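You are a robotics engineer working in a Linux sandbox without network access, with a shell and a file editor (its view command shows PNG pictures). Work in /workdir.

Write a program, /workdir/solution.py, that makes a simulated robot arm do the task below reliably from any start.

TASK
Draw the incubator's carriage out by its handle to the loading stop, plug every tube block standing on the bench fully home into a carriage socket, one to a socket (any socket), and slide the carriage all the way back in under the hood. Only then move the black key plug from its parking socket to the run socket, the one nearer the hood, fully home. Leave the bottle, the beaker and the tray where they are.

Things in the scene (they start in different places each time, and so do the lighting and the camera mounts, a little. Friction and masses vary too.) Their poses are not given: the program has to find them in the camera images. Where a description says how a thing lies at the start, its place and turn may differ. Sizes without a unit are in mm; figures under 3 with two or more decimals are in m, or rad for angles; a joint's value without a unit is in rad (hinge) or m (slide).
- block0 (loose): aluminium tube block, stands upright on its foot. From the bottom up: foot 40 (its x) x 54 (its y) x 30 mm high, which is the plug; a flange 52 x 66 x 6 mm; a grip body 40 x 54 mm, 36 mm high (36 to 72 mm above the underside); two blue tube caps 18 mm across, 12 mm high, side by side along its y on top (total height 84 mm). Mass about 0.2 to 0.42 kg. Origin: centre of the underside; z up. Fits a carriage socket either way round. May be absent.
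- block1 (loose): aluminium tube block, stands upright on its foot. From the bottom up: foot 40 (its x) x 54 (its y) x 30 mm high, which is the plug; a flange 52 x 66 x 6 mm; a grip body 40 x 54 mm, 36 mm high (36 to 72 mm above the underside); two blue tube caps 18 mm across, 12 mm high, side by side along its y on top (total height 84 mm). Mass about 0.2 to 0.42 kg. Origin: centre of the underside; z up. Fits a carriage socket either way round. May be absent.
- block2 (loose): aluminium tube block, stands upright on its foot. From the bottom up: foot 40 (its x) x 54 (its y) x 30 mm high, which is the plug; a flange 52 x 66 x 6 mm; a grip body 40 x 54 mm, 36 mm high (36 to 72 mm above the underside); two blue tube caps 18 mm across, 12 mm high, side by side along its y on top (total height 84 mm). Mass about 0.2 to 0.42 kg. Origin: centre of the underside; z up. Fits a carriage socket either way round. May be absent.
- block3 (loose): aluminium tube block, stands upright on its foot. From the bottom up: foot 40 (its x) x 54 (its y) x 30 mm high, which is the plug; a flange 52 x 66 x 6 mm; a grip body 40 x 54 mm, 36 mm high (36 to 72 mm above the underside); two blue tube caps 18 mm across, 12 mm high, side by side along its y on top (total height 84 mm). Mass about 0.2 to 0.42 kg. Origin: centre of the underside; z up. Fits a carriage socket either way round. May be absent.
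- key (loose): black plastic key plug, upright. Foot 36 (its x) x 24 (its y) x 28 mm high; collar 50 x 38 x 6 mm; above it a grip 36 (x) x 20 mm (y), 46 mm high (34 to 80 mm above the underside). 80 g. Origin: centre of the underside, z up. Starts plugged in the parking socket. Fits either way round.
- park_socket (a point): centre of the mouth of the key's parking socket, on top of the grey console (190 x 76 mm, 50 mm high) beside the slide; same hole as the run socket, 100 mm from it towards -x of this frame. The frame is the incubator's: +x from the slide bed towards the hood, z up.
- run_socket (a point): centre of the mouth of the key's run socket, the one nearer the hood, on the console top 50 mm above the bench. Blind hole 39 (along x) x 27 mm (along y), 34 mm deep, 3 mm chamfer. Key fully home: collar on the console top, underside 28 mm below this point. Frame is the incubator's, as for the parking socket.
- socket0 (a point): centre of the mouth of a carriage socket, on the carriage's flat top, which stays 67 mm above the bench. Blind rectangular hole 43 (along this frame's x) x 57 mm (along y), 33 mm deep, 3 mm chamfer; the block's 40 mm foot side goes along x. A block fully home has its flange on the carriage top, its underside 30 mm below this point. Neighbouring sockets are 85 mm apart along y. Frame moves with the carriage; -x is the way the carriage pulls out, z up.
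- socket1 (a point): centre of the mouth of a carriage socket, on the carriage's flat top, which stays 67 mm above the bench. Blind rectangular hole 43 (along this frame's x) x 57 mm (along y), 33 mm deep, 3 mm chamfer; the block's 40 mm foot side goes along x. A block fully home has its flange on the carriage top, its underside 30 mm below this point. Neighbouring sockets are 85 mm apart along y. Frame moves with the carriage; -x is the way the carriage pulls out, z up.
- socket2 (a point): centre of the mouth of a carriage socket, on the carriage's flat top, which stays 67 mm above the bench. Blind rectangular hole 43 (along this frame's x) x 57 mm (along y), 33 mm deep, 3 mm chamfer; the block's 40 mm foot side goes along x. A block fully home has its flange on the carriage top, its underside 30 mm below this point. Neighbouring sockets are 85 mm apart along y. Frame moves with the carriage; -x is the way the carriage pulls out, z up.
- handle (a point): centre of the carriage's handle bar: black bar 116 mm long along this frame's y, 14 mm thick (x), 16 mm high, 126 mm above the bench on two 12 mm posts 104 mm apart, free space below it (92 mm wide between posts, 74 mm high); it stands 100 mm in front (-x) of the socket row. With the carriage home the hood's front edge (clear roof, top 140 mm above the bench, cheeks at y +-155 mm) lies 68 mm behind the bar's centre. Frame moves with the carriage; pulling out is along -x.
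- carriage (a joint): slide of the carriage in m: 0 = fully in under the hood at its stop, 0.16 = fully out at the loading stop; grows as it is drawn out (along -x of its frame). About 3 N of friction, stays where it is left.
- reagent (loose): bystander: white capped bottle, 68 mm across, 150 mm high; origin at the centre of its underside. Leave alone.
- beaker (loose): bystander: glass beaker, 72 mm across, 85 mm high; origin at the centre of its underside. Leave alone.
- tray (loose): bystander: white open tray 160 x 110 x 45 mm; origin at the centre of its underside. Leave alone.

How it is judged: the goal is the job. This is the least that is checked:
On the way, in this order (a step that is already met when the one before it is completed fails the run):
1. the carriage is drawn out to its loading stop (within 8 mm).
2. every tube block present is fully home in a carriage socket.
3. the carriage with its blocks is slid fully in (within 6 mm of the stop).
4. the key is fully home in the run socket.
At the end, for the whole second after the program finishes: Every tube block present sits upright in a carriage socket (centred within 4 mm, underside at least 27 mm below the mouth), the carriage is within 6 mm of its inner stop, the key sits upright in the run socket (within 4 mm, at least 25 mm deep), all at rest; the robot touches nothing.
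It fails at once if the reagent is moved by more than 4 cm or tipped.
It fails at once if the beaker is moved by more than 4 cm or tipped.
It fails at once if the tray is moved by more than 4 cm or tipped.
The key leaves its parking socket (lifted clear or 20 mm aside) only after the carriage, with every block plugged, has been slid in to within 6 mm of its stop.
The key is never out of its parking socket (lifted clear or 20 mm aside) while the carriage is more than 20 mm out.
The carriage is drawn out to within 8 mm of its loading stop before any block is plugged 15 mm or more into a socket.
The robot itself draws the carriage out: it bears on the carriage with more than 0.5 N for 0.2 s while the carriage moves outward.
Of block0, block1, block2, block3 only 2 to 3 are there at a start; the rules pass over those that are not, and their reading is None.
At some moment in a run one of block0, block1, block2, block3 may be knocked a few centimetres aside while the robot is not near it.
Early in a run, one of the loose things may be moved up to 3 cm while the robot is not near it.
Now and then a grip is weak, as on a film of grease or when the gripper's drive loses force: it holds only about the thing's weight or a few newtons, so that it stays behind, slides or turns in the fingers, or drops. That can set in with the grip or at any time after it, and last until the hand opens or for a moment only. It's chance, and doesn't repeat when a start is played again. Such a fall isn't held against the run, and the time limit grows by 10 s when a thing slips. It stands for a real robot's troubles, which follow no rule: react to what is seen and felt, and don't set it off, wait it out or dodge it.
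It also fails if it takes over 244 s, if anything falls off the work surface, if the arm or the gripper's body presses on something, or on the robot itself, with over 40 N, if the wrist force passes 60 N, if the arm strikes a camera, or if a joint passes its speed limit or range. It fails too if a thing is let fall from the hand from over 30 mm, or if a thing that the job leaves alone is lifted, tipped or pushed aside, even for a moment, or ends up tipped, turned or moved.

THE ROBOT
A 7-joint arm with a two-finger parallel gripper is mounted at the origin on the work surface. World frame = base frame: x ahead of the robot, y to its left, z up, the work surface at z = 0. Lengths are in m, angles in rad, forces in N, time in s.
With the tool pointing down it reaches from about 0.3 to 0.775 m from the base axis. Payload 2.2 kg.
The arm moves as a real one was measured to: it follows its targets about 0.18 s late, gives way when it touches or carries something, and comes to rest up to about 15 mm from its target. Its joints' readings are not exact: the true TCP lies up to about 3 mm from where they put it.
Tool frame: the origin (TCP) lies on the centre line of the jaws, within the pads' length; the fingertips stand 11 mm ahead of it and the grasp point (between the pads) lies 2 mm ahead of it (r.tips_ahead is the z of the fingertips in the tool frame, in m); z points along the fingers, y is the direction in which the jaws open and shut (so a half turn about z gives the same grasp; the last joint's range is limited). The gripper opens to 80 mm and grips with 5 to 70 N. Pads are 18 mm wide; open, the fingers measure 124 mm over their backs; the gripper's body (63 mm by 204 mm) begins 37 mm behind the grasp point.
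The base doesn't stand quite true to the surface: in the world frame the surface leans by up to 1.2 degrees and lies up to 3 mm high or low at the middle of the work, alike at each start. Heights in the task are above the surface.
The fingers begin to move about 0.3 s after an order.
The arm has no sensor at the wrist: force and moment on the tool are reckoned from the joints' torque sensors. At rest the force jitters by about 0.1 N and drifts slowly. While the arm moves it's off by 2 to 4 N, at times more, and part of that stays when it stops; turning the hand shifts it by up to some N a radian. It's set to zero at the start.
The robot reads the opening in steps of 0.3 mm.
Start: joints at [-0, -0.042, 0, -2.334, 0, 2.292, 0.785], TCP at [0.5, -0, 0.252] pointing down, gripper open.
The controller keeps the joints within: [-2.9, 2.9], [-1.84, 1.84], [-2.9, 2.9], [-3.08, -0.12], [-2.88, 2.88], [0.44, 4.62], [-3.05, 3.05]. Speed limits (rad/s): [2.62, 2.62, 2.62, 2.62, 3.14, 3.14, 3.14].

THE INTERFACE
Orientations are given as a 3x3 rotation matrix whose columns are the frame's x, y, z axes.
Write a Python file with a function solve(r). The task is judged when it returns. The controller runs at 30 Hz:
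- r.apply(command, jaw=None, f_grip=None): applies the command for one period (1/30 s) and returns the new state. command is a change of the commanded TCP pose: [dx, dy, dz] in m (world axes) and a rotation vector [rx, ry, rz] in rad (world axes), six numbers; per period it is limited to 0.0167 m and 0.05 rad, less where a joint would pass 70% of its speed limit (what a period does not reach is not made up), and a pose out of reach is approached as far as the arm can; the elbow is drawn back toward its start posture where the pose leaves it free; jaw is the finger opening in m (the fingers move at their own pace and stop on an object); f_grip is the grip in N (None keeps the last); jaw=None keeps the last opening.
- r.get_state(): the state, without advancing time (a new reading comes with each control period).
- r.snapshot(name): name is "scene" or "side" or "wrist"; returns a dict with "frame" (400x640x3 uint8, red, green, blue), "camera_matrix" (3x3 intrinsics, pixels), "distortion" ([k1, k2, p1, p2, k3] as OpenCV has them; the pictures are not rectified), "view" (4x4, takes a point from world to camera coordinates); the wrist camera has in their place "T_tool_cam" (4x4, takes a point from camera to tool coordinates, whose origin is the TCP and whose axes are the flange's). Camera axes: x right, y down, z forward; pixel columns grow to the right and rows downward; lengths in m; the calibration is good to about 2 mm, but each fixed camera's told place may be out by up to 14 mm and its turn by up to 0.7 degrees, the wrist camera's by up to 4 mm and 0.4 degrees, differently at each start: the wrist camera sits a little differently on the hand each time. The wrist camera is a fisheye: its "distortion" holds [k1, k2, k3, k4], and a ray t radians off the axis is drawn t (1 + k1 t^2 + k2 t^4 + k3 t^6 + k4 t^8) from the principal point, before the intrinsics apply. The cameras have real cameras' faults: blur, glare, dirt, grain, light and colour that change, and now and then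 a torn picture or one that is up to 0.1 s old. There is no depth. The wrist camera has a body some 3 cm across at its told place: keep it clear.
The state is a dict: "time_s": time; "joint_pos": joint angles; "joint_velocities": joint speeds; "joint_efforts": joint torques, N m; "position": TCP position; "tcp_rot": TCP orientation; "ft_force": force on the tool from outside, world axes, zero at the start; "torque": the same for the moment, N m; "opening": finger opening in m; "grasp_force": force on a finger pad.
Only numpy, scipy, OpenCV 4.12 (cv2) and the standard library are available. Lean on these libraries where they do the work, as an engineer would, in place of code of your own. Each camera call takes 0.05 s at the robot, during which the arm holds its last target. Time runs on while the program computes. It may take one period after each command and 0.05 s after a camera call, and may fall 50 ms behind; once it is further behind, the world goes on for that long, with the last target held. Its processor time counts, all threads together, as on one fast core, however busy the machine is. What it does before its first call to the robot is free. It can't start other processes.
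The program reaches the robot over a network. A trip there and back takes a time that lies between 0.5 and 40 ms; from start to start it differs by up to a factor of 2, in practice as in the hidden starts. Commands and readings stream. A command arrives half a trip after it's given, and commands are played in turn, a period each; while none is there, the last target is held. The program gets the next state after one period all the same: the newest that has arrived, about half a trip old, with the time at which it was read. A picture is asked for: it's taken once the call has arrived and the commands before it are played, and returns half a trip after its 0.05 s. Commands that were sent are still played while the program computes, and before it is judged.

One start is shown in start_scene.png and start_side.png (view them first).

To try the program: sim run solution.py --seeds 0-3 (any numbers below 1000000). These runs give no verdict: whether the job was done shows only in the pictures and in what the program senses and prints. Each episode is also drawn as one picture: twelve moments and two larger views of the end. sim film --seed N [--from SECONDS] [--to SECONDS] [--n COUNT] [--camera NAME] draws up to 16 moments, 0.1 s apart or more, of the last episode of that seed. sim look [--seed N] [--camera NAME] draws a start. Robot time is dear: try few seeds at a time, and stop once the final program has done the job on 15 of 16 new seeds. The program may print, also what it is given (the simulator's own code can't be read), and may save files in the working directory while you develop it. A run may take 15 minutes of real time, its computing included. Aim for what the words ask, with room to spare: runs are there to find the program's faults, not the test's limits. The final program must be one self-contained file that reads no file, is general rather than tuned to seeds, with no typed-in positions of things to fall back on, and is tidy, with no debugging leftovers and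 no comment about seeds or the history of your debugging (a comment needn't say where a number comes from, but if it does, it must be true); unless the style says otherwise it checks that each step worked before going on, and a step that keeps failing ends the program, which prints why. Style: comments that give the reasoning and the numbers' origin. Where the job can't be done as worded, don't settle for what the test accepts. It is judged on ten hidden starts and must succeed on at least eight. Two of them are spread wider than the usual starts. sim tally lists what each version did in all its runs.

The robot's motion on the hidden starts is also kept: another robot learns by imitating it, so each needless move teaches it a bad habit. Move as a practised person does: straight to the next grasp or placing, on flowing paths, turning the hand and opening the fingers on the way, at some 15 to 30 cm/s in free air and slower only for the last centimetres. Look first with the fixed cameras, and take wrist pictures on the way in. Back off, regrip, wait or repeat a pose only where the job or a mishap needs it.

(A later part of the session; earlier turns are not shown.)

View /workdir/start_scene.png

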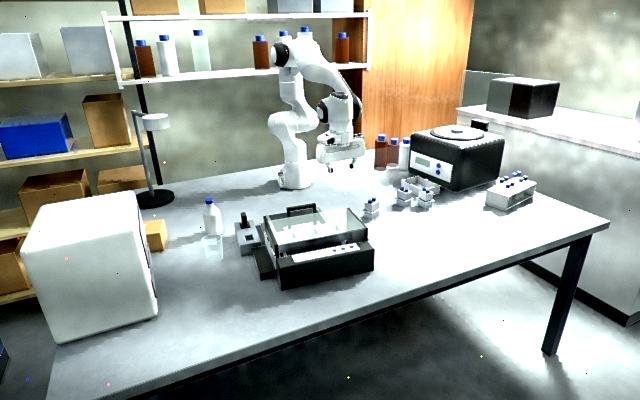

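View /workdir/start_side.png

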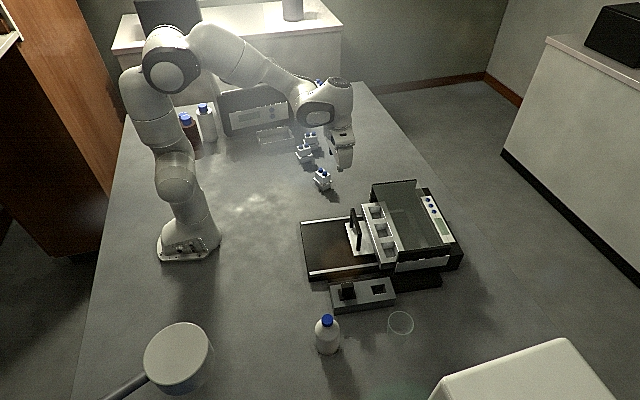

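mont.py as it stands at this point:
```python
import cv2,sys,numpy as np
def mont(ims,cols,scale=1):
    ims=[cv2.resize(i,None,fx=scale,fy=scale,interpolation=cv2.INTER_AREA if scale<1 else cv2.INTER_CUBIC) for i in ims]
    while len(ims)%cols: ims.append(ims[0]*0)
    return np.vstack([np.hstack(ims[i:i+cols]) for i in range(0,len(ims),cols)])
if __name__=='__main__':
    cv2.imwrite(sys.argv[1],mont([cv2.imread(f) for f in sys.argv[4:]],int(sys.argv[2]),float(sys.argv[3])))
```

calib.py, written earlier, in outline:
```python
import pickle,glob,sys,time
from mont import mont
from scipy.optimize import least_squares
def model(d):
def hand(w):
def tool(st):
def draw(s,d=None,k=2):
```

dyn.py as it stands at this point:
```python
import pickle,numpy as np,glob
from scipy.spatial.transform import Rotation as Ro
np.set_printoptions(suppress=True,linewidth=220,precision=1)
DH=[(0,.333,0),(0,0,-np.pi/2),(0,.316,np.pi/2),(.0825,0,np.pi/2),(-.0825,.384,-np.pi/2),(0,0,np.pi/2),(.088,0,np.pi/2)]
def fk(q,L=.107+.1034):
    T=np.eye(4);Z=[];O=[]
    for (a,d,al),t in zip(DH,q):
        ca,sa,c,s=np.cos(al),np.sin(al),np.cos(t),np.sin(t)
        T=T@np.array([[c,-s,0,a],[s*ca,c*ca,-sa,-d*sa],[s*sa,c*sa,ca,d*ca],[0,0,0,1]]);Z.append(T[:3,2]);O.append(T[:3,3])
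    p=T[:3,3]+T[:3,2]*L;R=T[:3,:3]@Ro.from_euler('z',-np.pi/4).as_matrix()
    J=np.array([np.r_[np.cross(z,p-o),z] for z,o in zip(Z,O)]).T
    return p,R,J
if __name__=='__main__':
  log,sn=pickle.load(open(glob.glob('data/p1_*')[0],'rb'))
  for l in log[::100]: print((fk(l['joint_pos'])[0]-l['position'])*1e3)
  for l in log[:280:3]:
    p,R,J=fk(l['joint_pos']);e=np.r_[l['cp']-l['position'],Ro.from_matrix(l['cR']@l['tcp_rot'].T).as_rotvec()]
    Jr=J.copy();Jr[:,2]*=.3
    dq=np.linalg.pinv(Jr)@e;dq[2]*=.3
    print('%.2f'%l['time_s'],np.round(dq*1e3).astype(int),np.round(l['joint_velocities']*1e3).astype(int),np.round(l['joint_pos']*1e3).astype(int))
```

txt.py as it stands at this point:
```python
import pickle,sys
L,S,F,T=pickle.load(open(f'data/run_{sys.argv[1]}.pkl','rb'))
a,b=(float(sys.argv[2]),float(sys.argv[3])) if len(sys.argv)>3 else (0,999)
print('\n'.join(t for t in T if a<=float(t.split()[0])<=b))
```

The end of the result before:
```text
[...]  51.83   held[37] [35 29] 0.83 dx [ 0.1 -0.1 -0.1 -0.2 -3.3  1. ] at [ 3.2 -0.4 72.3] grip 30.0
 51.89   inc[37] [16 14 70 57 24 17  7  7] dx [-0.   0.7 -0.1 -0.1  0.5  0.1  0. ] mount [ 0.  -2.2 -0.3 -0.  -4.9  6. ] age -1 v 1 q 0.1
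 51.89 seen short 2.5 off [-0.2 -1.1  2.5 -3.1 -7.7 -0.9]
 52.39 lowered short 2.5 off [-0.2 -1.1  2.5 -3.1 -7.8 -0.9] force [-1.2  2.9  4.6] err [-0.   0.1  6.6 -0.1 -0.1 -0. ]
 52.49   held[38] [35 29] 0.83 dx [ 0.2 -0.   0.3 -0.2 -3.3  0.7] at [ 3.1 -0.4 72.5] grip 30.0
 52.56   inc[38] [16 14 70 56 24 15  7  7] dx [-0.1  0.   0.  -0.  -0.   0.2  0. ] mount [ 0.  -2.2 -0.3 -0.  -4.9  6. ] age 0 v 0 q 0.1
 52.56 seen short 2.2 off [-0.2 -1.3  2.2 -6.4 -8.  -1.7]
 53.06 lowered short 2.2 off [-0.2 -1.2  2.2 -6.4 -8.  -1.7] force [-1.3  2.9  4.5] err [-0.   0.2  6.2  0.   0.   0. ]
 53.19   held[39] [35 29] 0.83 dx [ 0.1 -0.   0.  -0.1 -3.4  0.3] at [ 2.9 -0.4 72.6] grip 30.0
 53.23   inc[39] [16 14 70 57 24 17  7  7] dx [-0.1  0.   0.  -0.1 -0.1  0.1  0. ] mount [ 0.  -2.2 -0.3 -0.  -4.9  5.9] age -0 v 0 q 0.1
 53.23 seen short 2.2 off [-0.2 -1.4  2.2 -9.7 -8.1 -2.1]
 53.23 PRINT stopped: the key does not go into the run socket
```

```bash
cd /workdir; cat > ov.py <<'E'
import pickle,sys,numpy as np,cv2
from mont import mont
import calib
L,S,F,T=pickle.load(open(f'data/run_{sys.argv[1]}.pkl','rb'))
ims=[]
for i in map(int,sys.argv[2].split(',')):
    fs=[f[2] for f in F if f[0]==i and f[2]['uv'] is not None]
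    if len(fs)>4: fs=[fs[0],fs[-1]]
    k=float(sys.argv[3]) if len(sys.argv)>3 else 1.5
    im=calib.draw(S[i],{k:np.concatenate([d[k] for d in fs]) for k in('uv','normal','found')},k) if fs else cv2.resize(S[i]['frame'][...,::-1],None,fx=k,fy=k)
    cv2.putText(im,'%d t=%.1f'%(i,S[i]['st']['time_s']),(5,20),0,.6,(0,255,255),2);ims.append(im)
cv2.imwrite('m1.png',mont(ims,int(3/k+.01) if len(ims)>1 else 1))
E
cat > trk.py <<'E'
import pickle,sys,numpy as np,cv2
from dev import tool_coordinates
L,S,F,T=pickle.load(open(f'data/run_{sys.argv[1]}.pkl','rb'))
a,b=float(sys.argv[2]),float(sys.argv[3]);L=[l for l in L if a<=l['time_s']<=b]
t=np.array([l['time_s'] for l in L])
def P(l):
    T=np.eye(4);T[:3,:3]=l['tcp_rot'];T[:3,3]=l['position'];return tool_coordinates(T)
X=np.array([P(l) for l in L]);E=np.array([l['exp'] for l in L]);Rf=np.array([l['ref'] for l in L]);V=np.gradient(X,t,axis=0)
rows=[('vel mm/s',np.c_[V[:,:3]*1e3,np.linalg.norm(V[:,:3],axis=1)*1e3,V[:,5]*200],350),('err mm',(X-E)[:,:3]*1e3,15),('err mrad',(X-E)[:,3:]*1e3,50),('trim mrad',np.array([l['trim'] for l in L])*1e3,40),('force',np.array([l['ft_force'] for l in L]),20),('open/grip/z',np.array([[l['opening']*1e3,l['grasp_force'],l['position'][2]*300] for l in L]),85)]
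W,H=1800,220;im=np.full((H*len(rows),W,3),255,np.uint8);C=[(0,0,255),(0,160,0),(255,0,0),(0,0,0),(200,0,200),(0,150,200),(150,150,0)]
tx=lambda u:(u-a)/(b-a)*W
for k,(n,Y,m) in enumerate(rows):
    for s in np.arange(np.ceil(a),b): cv2.line(im,(int(tx(s)),k*H),(int(tx(s)),k*H+H),(225,)*3);cv2.putText(im,'%d'%s,(int(tx(s)),k*H+H-3),0,.4,(90,)*3)
    for g in(0,.5,1/3,2/3): cv2.line(im,(0,int(k*H+H*g)),(W,int(k*H+H*g)),(0,0,0) if g==0 else (200,)*3)
    for j in range(Y.shape[1]): cv2.polylines(im,[np.int32(np.c_[tx(t),k*H+H/2-np.clip(Y[:,j]/m,-1,1)*H/2])],False,C[j],1,cv2.LINE_AA)
    cv2.putText(im,f'{n} +-{m}',(5,k*H+15),0,.5,(0,0,0))
for s in S: cv2.circle(im,(int(tx(s['st']['time_s'])),8),4,(0,0,0),-1)
cv2.imwrite('m2.png',im)
E
python3 ov.py 2 6,9,10,24,30,37; python3 trk.py 2 0 28
```

View /workdir/m1.png

View /workdir/m2.png

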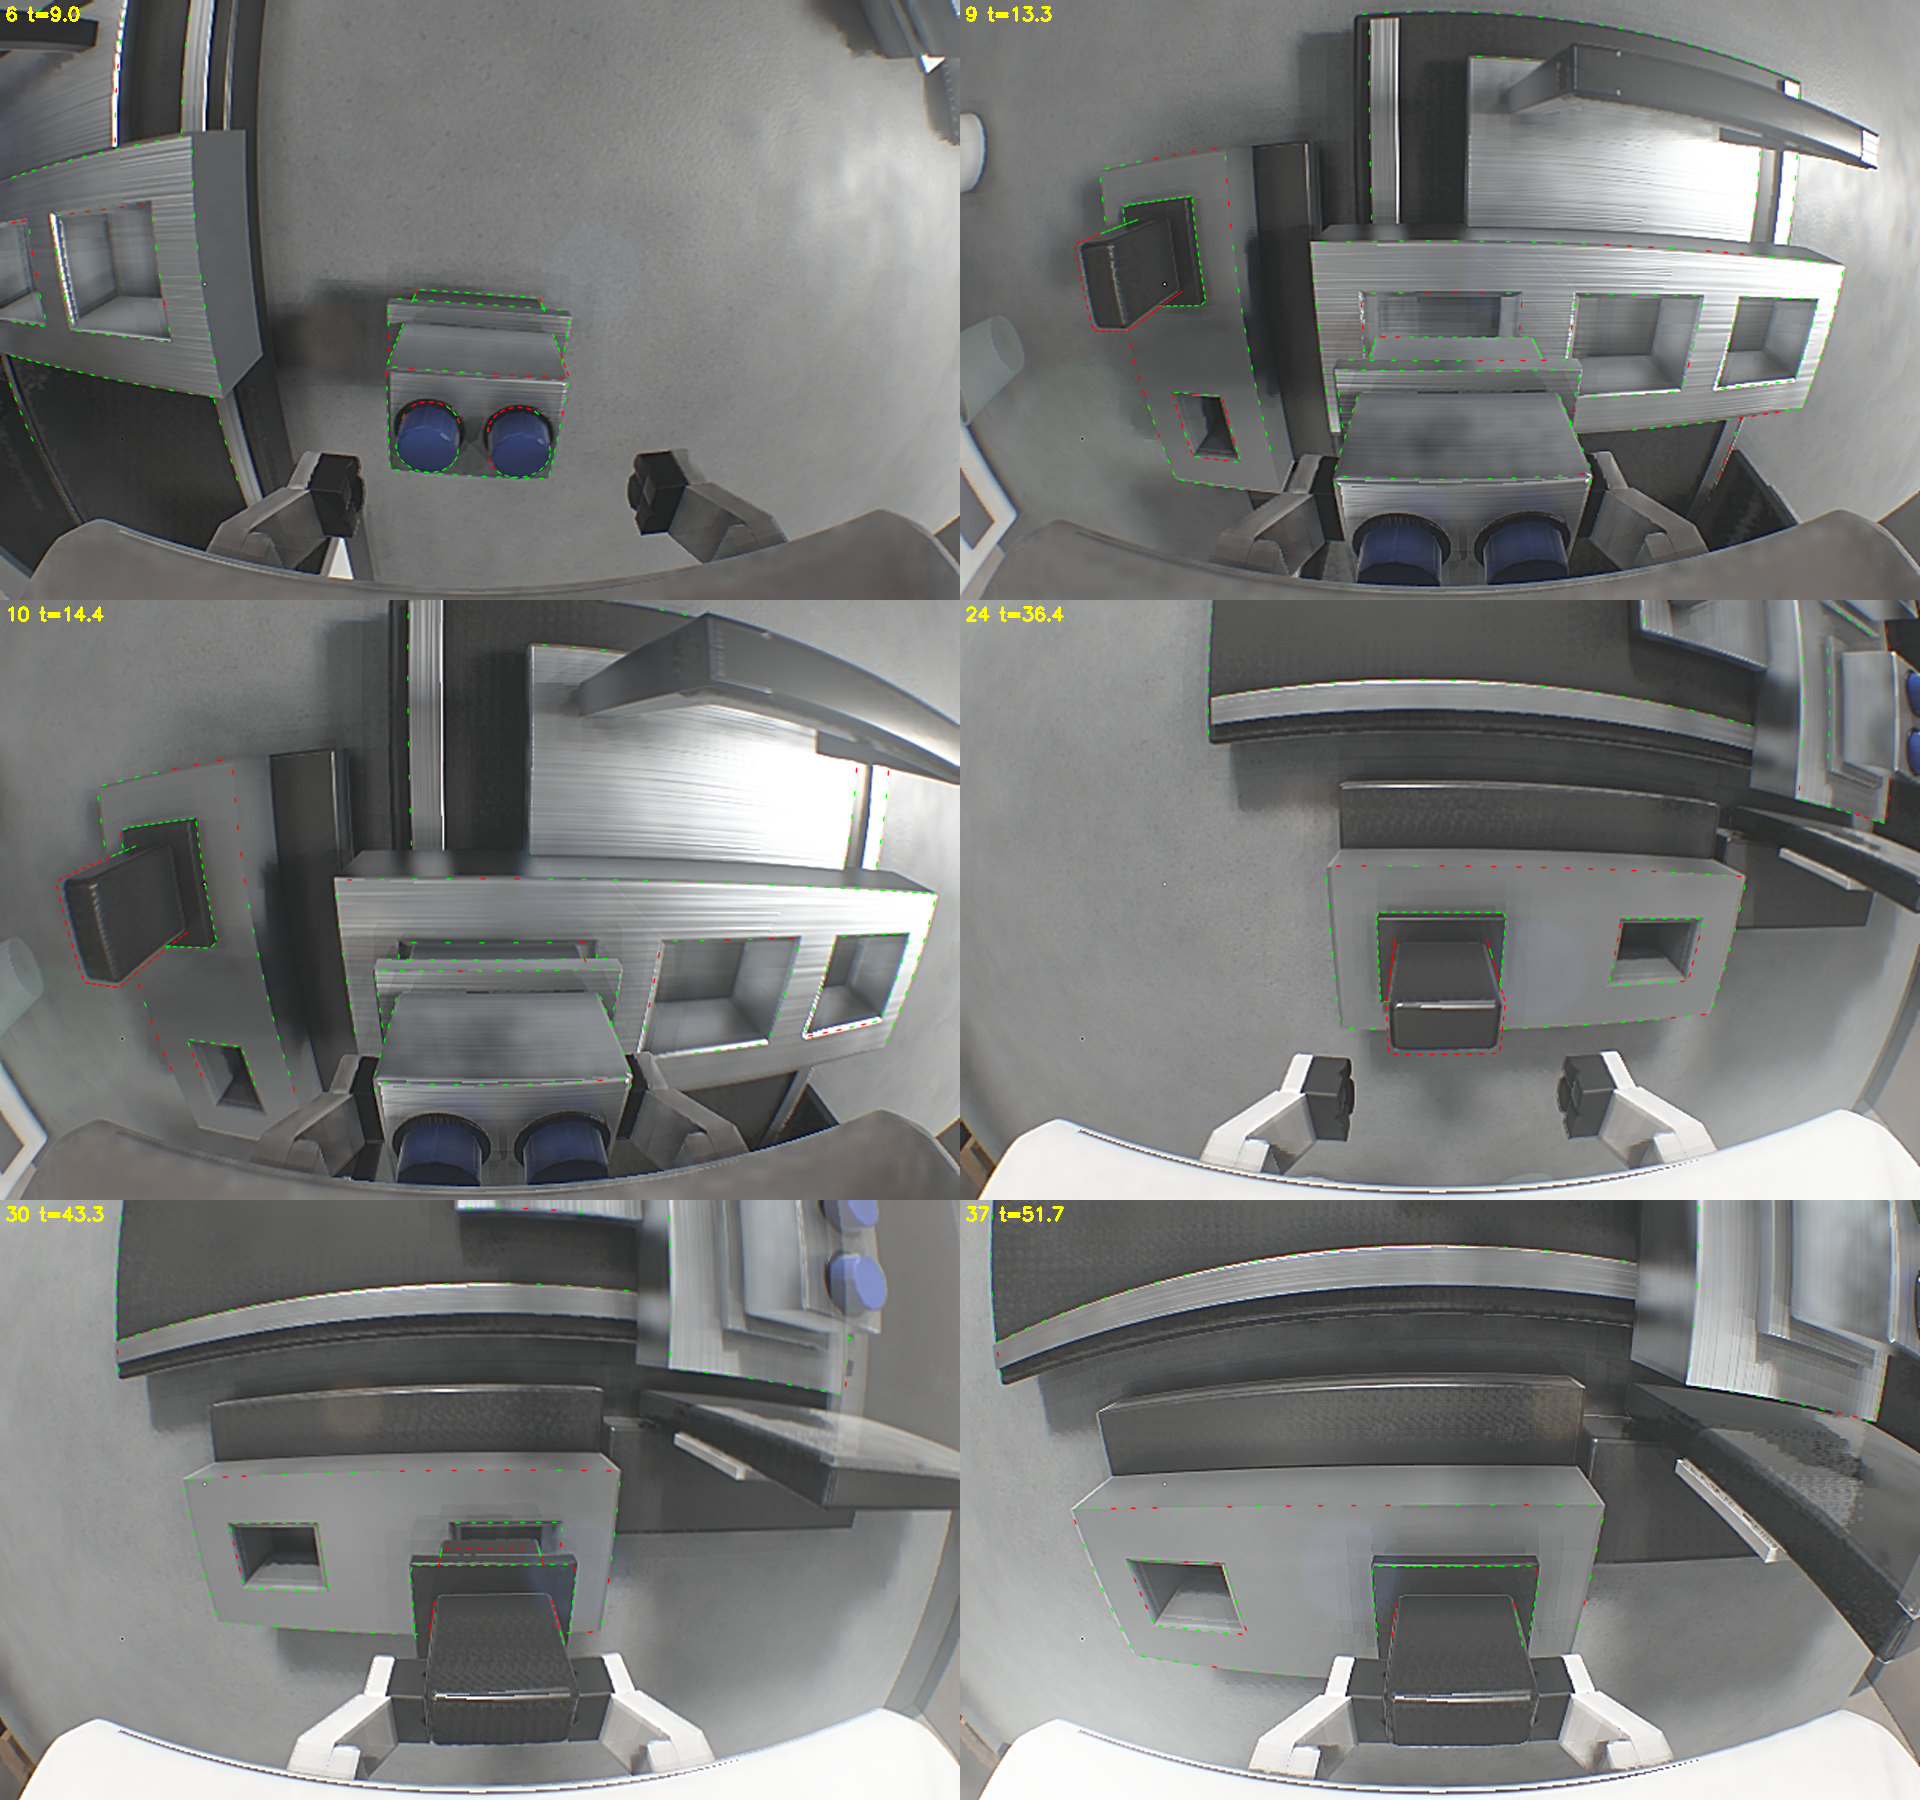

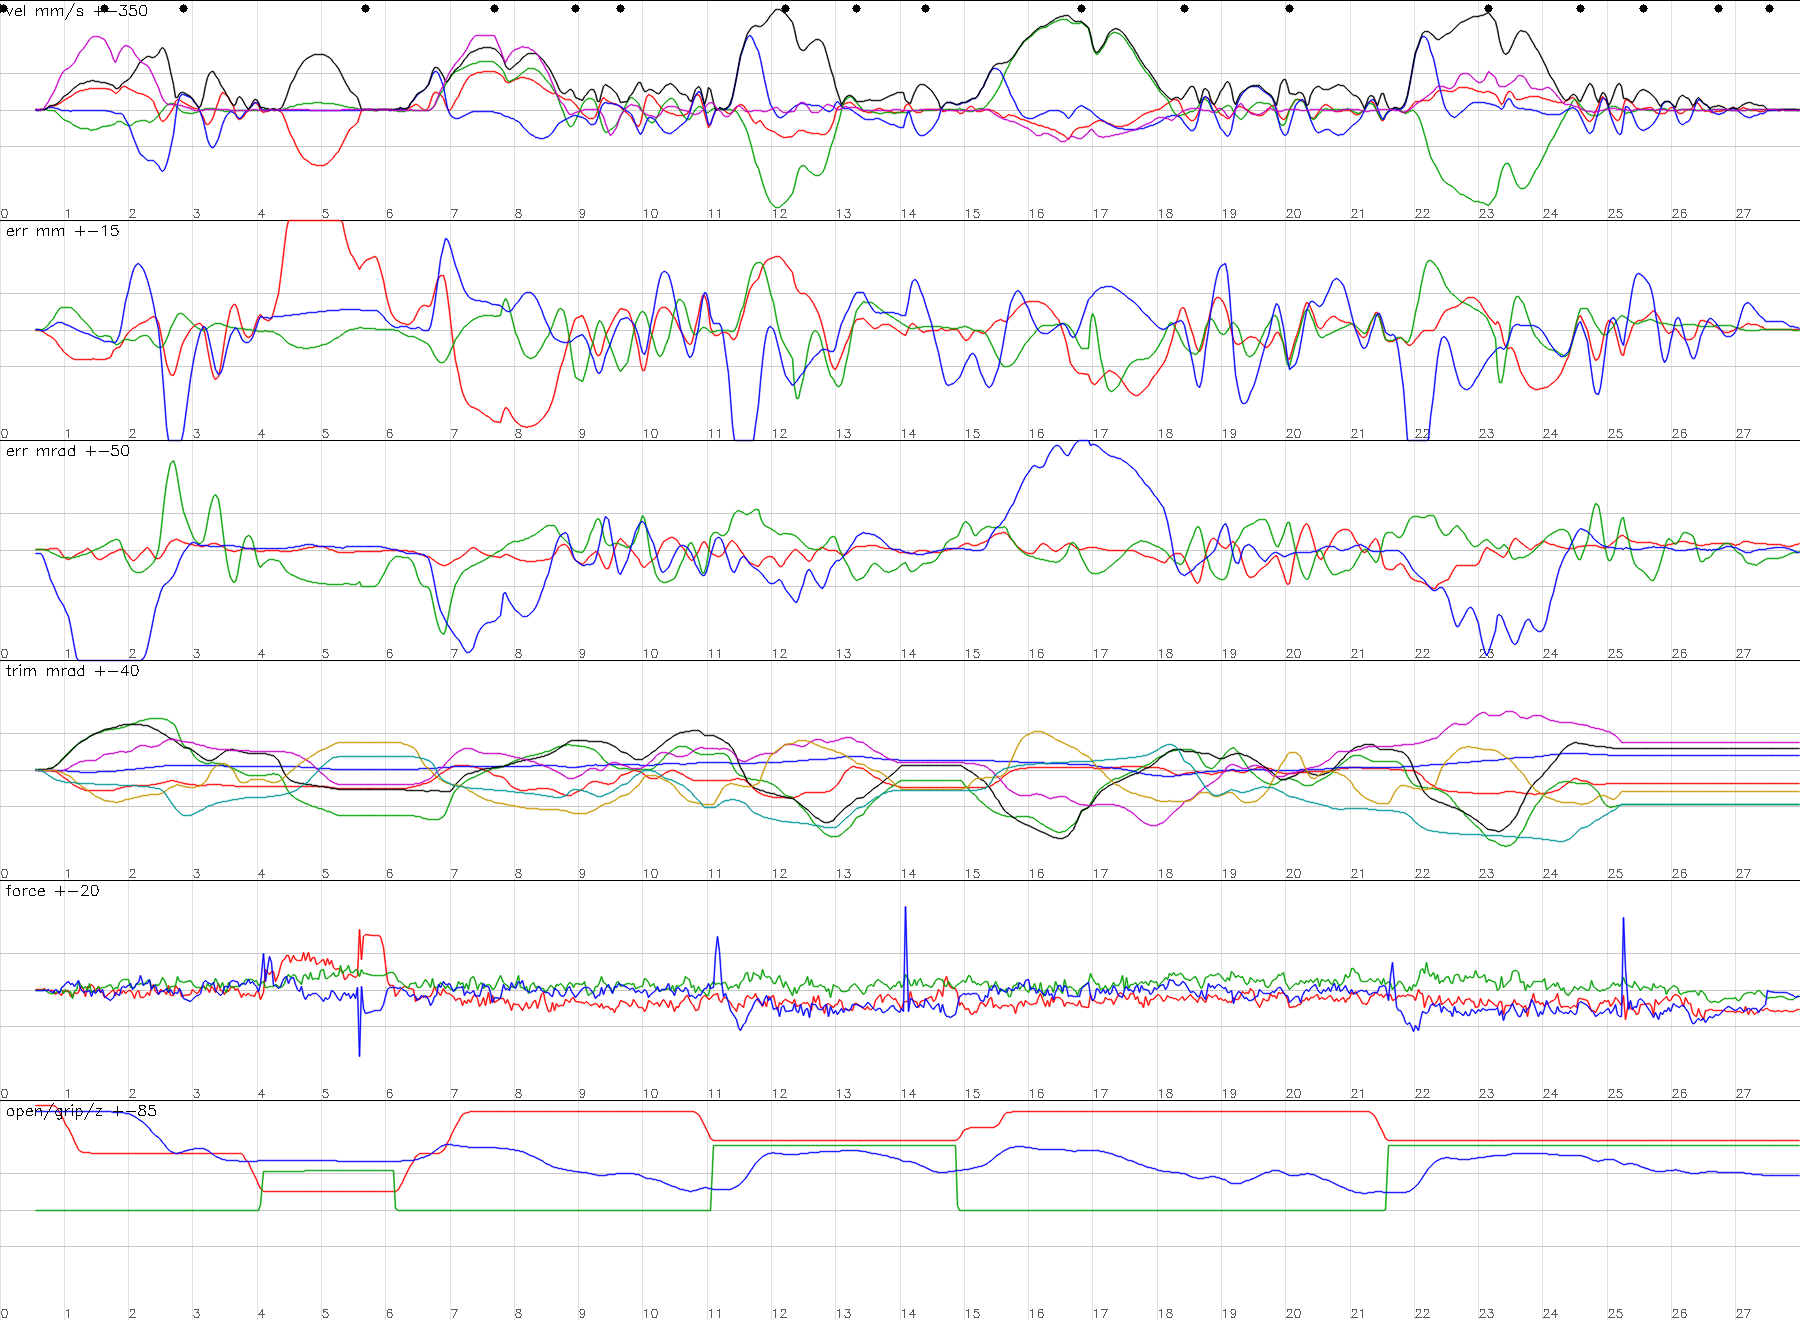

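```bash
cd /workdir; cat > arm_id.py <<'E'
import pickle,numpy as np,glob,sys
from scipy.spatial.transform import Rotation as Ro
from scipy.optimize import least_squares
from dyn import DH,fk
np.set_printoptions(suppress=True,linewidth=200,precision=3)
MS=[2.93,2.94,2.24,2.62,2.33,1.82,.63+.9];CM=[(0,.03,-.07),(0,-.07,.03),(.04,.02,-.03),(-.045,.063,.025),(0,.03,-.097),(.06,-.04,-.01),(0,0,.125)];IN=[.02,.02,.01,.012,.025,.004,.004]
def mass(q):
    T=np.eye(4);Z=[];O=[];M=np.zeros((7,7))
    for i,((a,d,al),t) in enumerate(zip(DH,q)):
        ca,sa,c,s=np.cos(al),np.sin(al),np.cos(t),np.sin(t)
        T=T@np.array([[c,-s,0,a],[s*ca,c*ca,-sa,-d*sa],[s*sa,c*sa,ca,d*ca],[0,0,0,1]]);Z.append(T[:3,2]);O.append(T[:3,3])
        p=T[:3,:3]@CM[i]+T[:3,3];Jv=np.cross(Z,p-np.array(O)).T;Jw=np.array(Z).T
        M[:i+1,:i+1]+=MS[i]*Jv.T@Jv+IN[i]*Jw.T@Jw
    return M
def ik(q,p,R,q3):
    q=q.copy();q[2]=q3;k=[0,1,3,4,5,6]
    for _ in range(3):
        a,b,J=fk(q,.2082);q[k]+=np.linalg.solve(J[:,k],np.r_[p-a,Ro.from_matrix(R@b.T).as_rotvec()])
    return q
def prep(L,segs):
    out=[]
    for a,b in segs:
        l=[x for x in L if a<=x['time_s']<=b];t=np.array([x['time_s'] for x in l]);Q=np.array([x['joint_pos'] for x in l])
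        q3=np.interp(t+.2,t,Q[:,2])
        U=np.array([ik(x['joint_pos'],*((x['cmd'][:3,3],x['cmd'][:3,:3]) if 'cmd' in x else (x['cp'],x['cR'])),c) for x,c in zip(l,q3)])
        out.append(dict(t=t,Q=Q,U=U,V=np.array([x['joint_velocities'] for x in l]),M=np.array([mass(q) for q in Q]),J=np.array([fk(q,.2082)[2] for q in Q])))
    return out
# x: delay, K(7), D/K(7), f/K(7), off(7), armature, kx, kr, dx
def simulate(X,s,n=8):
    d=X[:,0];K=np.exp(X[:,1:8]);D=K*X[:,8:15];f=K*X[:,15:22];off=X[:,22:29];arm=X[:,29];kx=np.repeat(X[:,30:32]*[1000,30],3,1);dx=np.repeat(X[:,32:33]*[40,2],3,1)
    t=s['t'];q=np.tile(s['Q'][0],(len(X),1));v=np.tile(s['V'][0],(len(X),1));out=[q]
    tt=np.repeat(t,2)+np.tile([-1/30,0],len(t));tt=np.maximum.accumulate(tt);UU=np.repeat(s['U'],2,0);UU[2::2]=s['U'][:-1]
    for i in range(1,len(t)):
        m=int(round((t[i]-t[i-1])*30*n));h=(t[i]-t[i-1])/m;J=s['J'][i]
        KK=np.einsum('ki,bk,kj->bij',J,kx,J)+K[:,:,None]*np.eye(7);DD=np.einsum('ki,bk,kj->bij',J,dx,J)+D[:,:,None]*np.eye(7)
        M=s['M'][i]+arm[:,None,None]*np.eye(7);A=M+h*DD
        for k in range(m):
            u=np.array([np.interp(t[i-1]+(k+1)*h-d,tt,UU[:,j]) for j in range(7)]).T
            b=np.einsum('bij,bj->bi',M,v)+h*np.einsum('bij,bj->bi',KK,u-q-off)
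            for _ in range(2): vn=np.linalg.solve(A+(h*f/np.sqrt((v if _==0 else vn)**2+.002**2))[:,:,None]*np.eye(7),b[...,None])[...,0]
            v=vn;q=q+h*v;q[:,2]=np.interp(t[i-1]+(k+1)*h,t,s['Q'][:,2]);v[:,2]=(s['Q'][i,2]-s['Q'][i-1,2])/(t[i]-t[i-1])
        out.append(q)
    return np.array(out).transpose(1,0,2)
if __name__=='__main__':
    L=pickle.load(open('data/run_2.pkl','rb'))[0]
    S=prep(L,[(0,3.9),(6.3,10.9),(15.1,21.4),(28.2,31.9),(34.5,41.7)])
    print('M',np.diag(S[1]['M'][50]))
    x=np.r_[.06,np.log([120,120,100,80,40,30,15]),[.12]*7,[.005,.02,0,.025,.025,.02,.025],np.zeros(7),.15,0.1,0.1,0.1];x0=x.copy()
    sc=np.r_[.03,[1]*7,[.1]*7,[.02]*7,[.005]*7,.1,.5,.5,.5]
    def R(X): return np.hstack([((simulate(X,s,4)-s['Q'])*[2,2,0,2,1,1,.6]).reshape(len(X),-1)*300 for s in S]+[(X-x0)/sc])
    lam=1
    for it in range(14):
        r=R(np.vstack([x,x+np.diag(sc*.02)]));J=((r[1:]-r[0])/.02).T
        C=np.array([x-sc*np.linalg.solve(J.T@J+l*np.eye(len(x)),J.T@r[0]) for l in(1,10,100,1e3,1e4,1e5)]);C[:,8:22]=abs(C[:,8:22]);C[:,29:]=abs(C[:,29:])
        c=(R(C)**2).sum(1);x=C[c.argmin()]
    print('cost',c.min(),'d',x[0],'\nK',np.exp(x[1:8]),'\nT',x[8:15],'\nB',x[15:22]*1e3,'\noff',x[22:29]*1e3,x[29:])
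    for s in S: print((simulate(x[None],s,4)[0]-s['Q']).std(0)*1e3)
    np.save('armx.npy',x)
E
export OPENBLAS_NUM_THREADS=1; time python3 arm_id.py
```

```text
M [1.743 2.042 1.431 1.108 0.036 0.053 0.004]
cost 4151.27900701121 d 0.072489439047606 
K [52.004 50.428 15.318 35.548 36.487 43.918 30.008] 
T [0.123 0.197 0.196 0.228 0.129 0.131 0.16 ] 
B [ 3.095 29.21   0.092 45.649 22.706 13.794 33.3  ] 
off [-1.764 -1.9    1.087  0.007  0.058 -2.998 -7.043] [0.151 0.34  0.404 0.693]
[2.471 1.564 0.    1.108 3.428 1.357 3.089]
[2.321 2.527 0.    2.281 3.605 1.971 2.91 ]
[1.552 1.42  0.    0.962 4.236 1.621 3.355]
[1.226 1.261 0.    0.647 3.034 2.271 2.103]
[1.275 0.986 0.    1.231 2.648 1.658 2.794]

real	0m37.050s
user	0m35.101s
sys	0m0.849s
```

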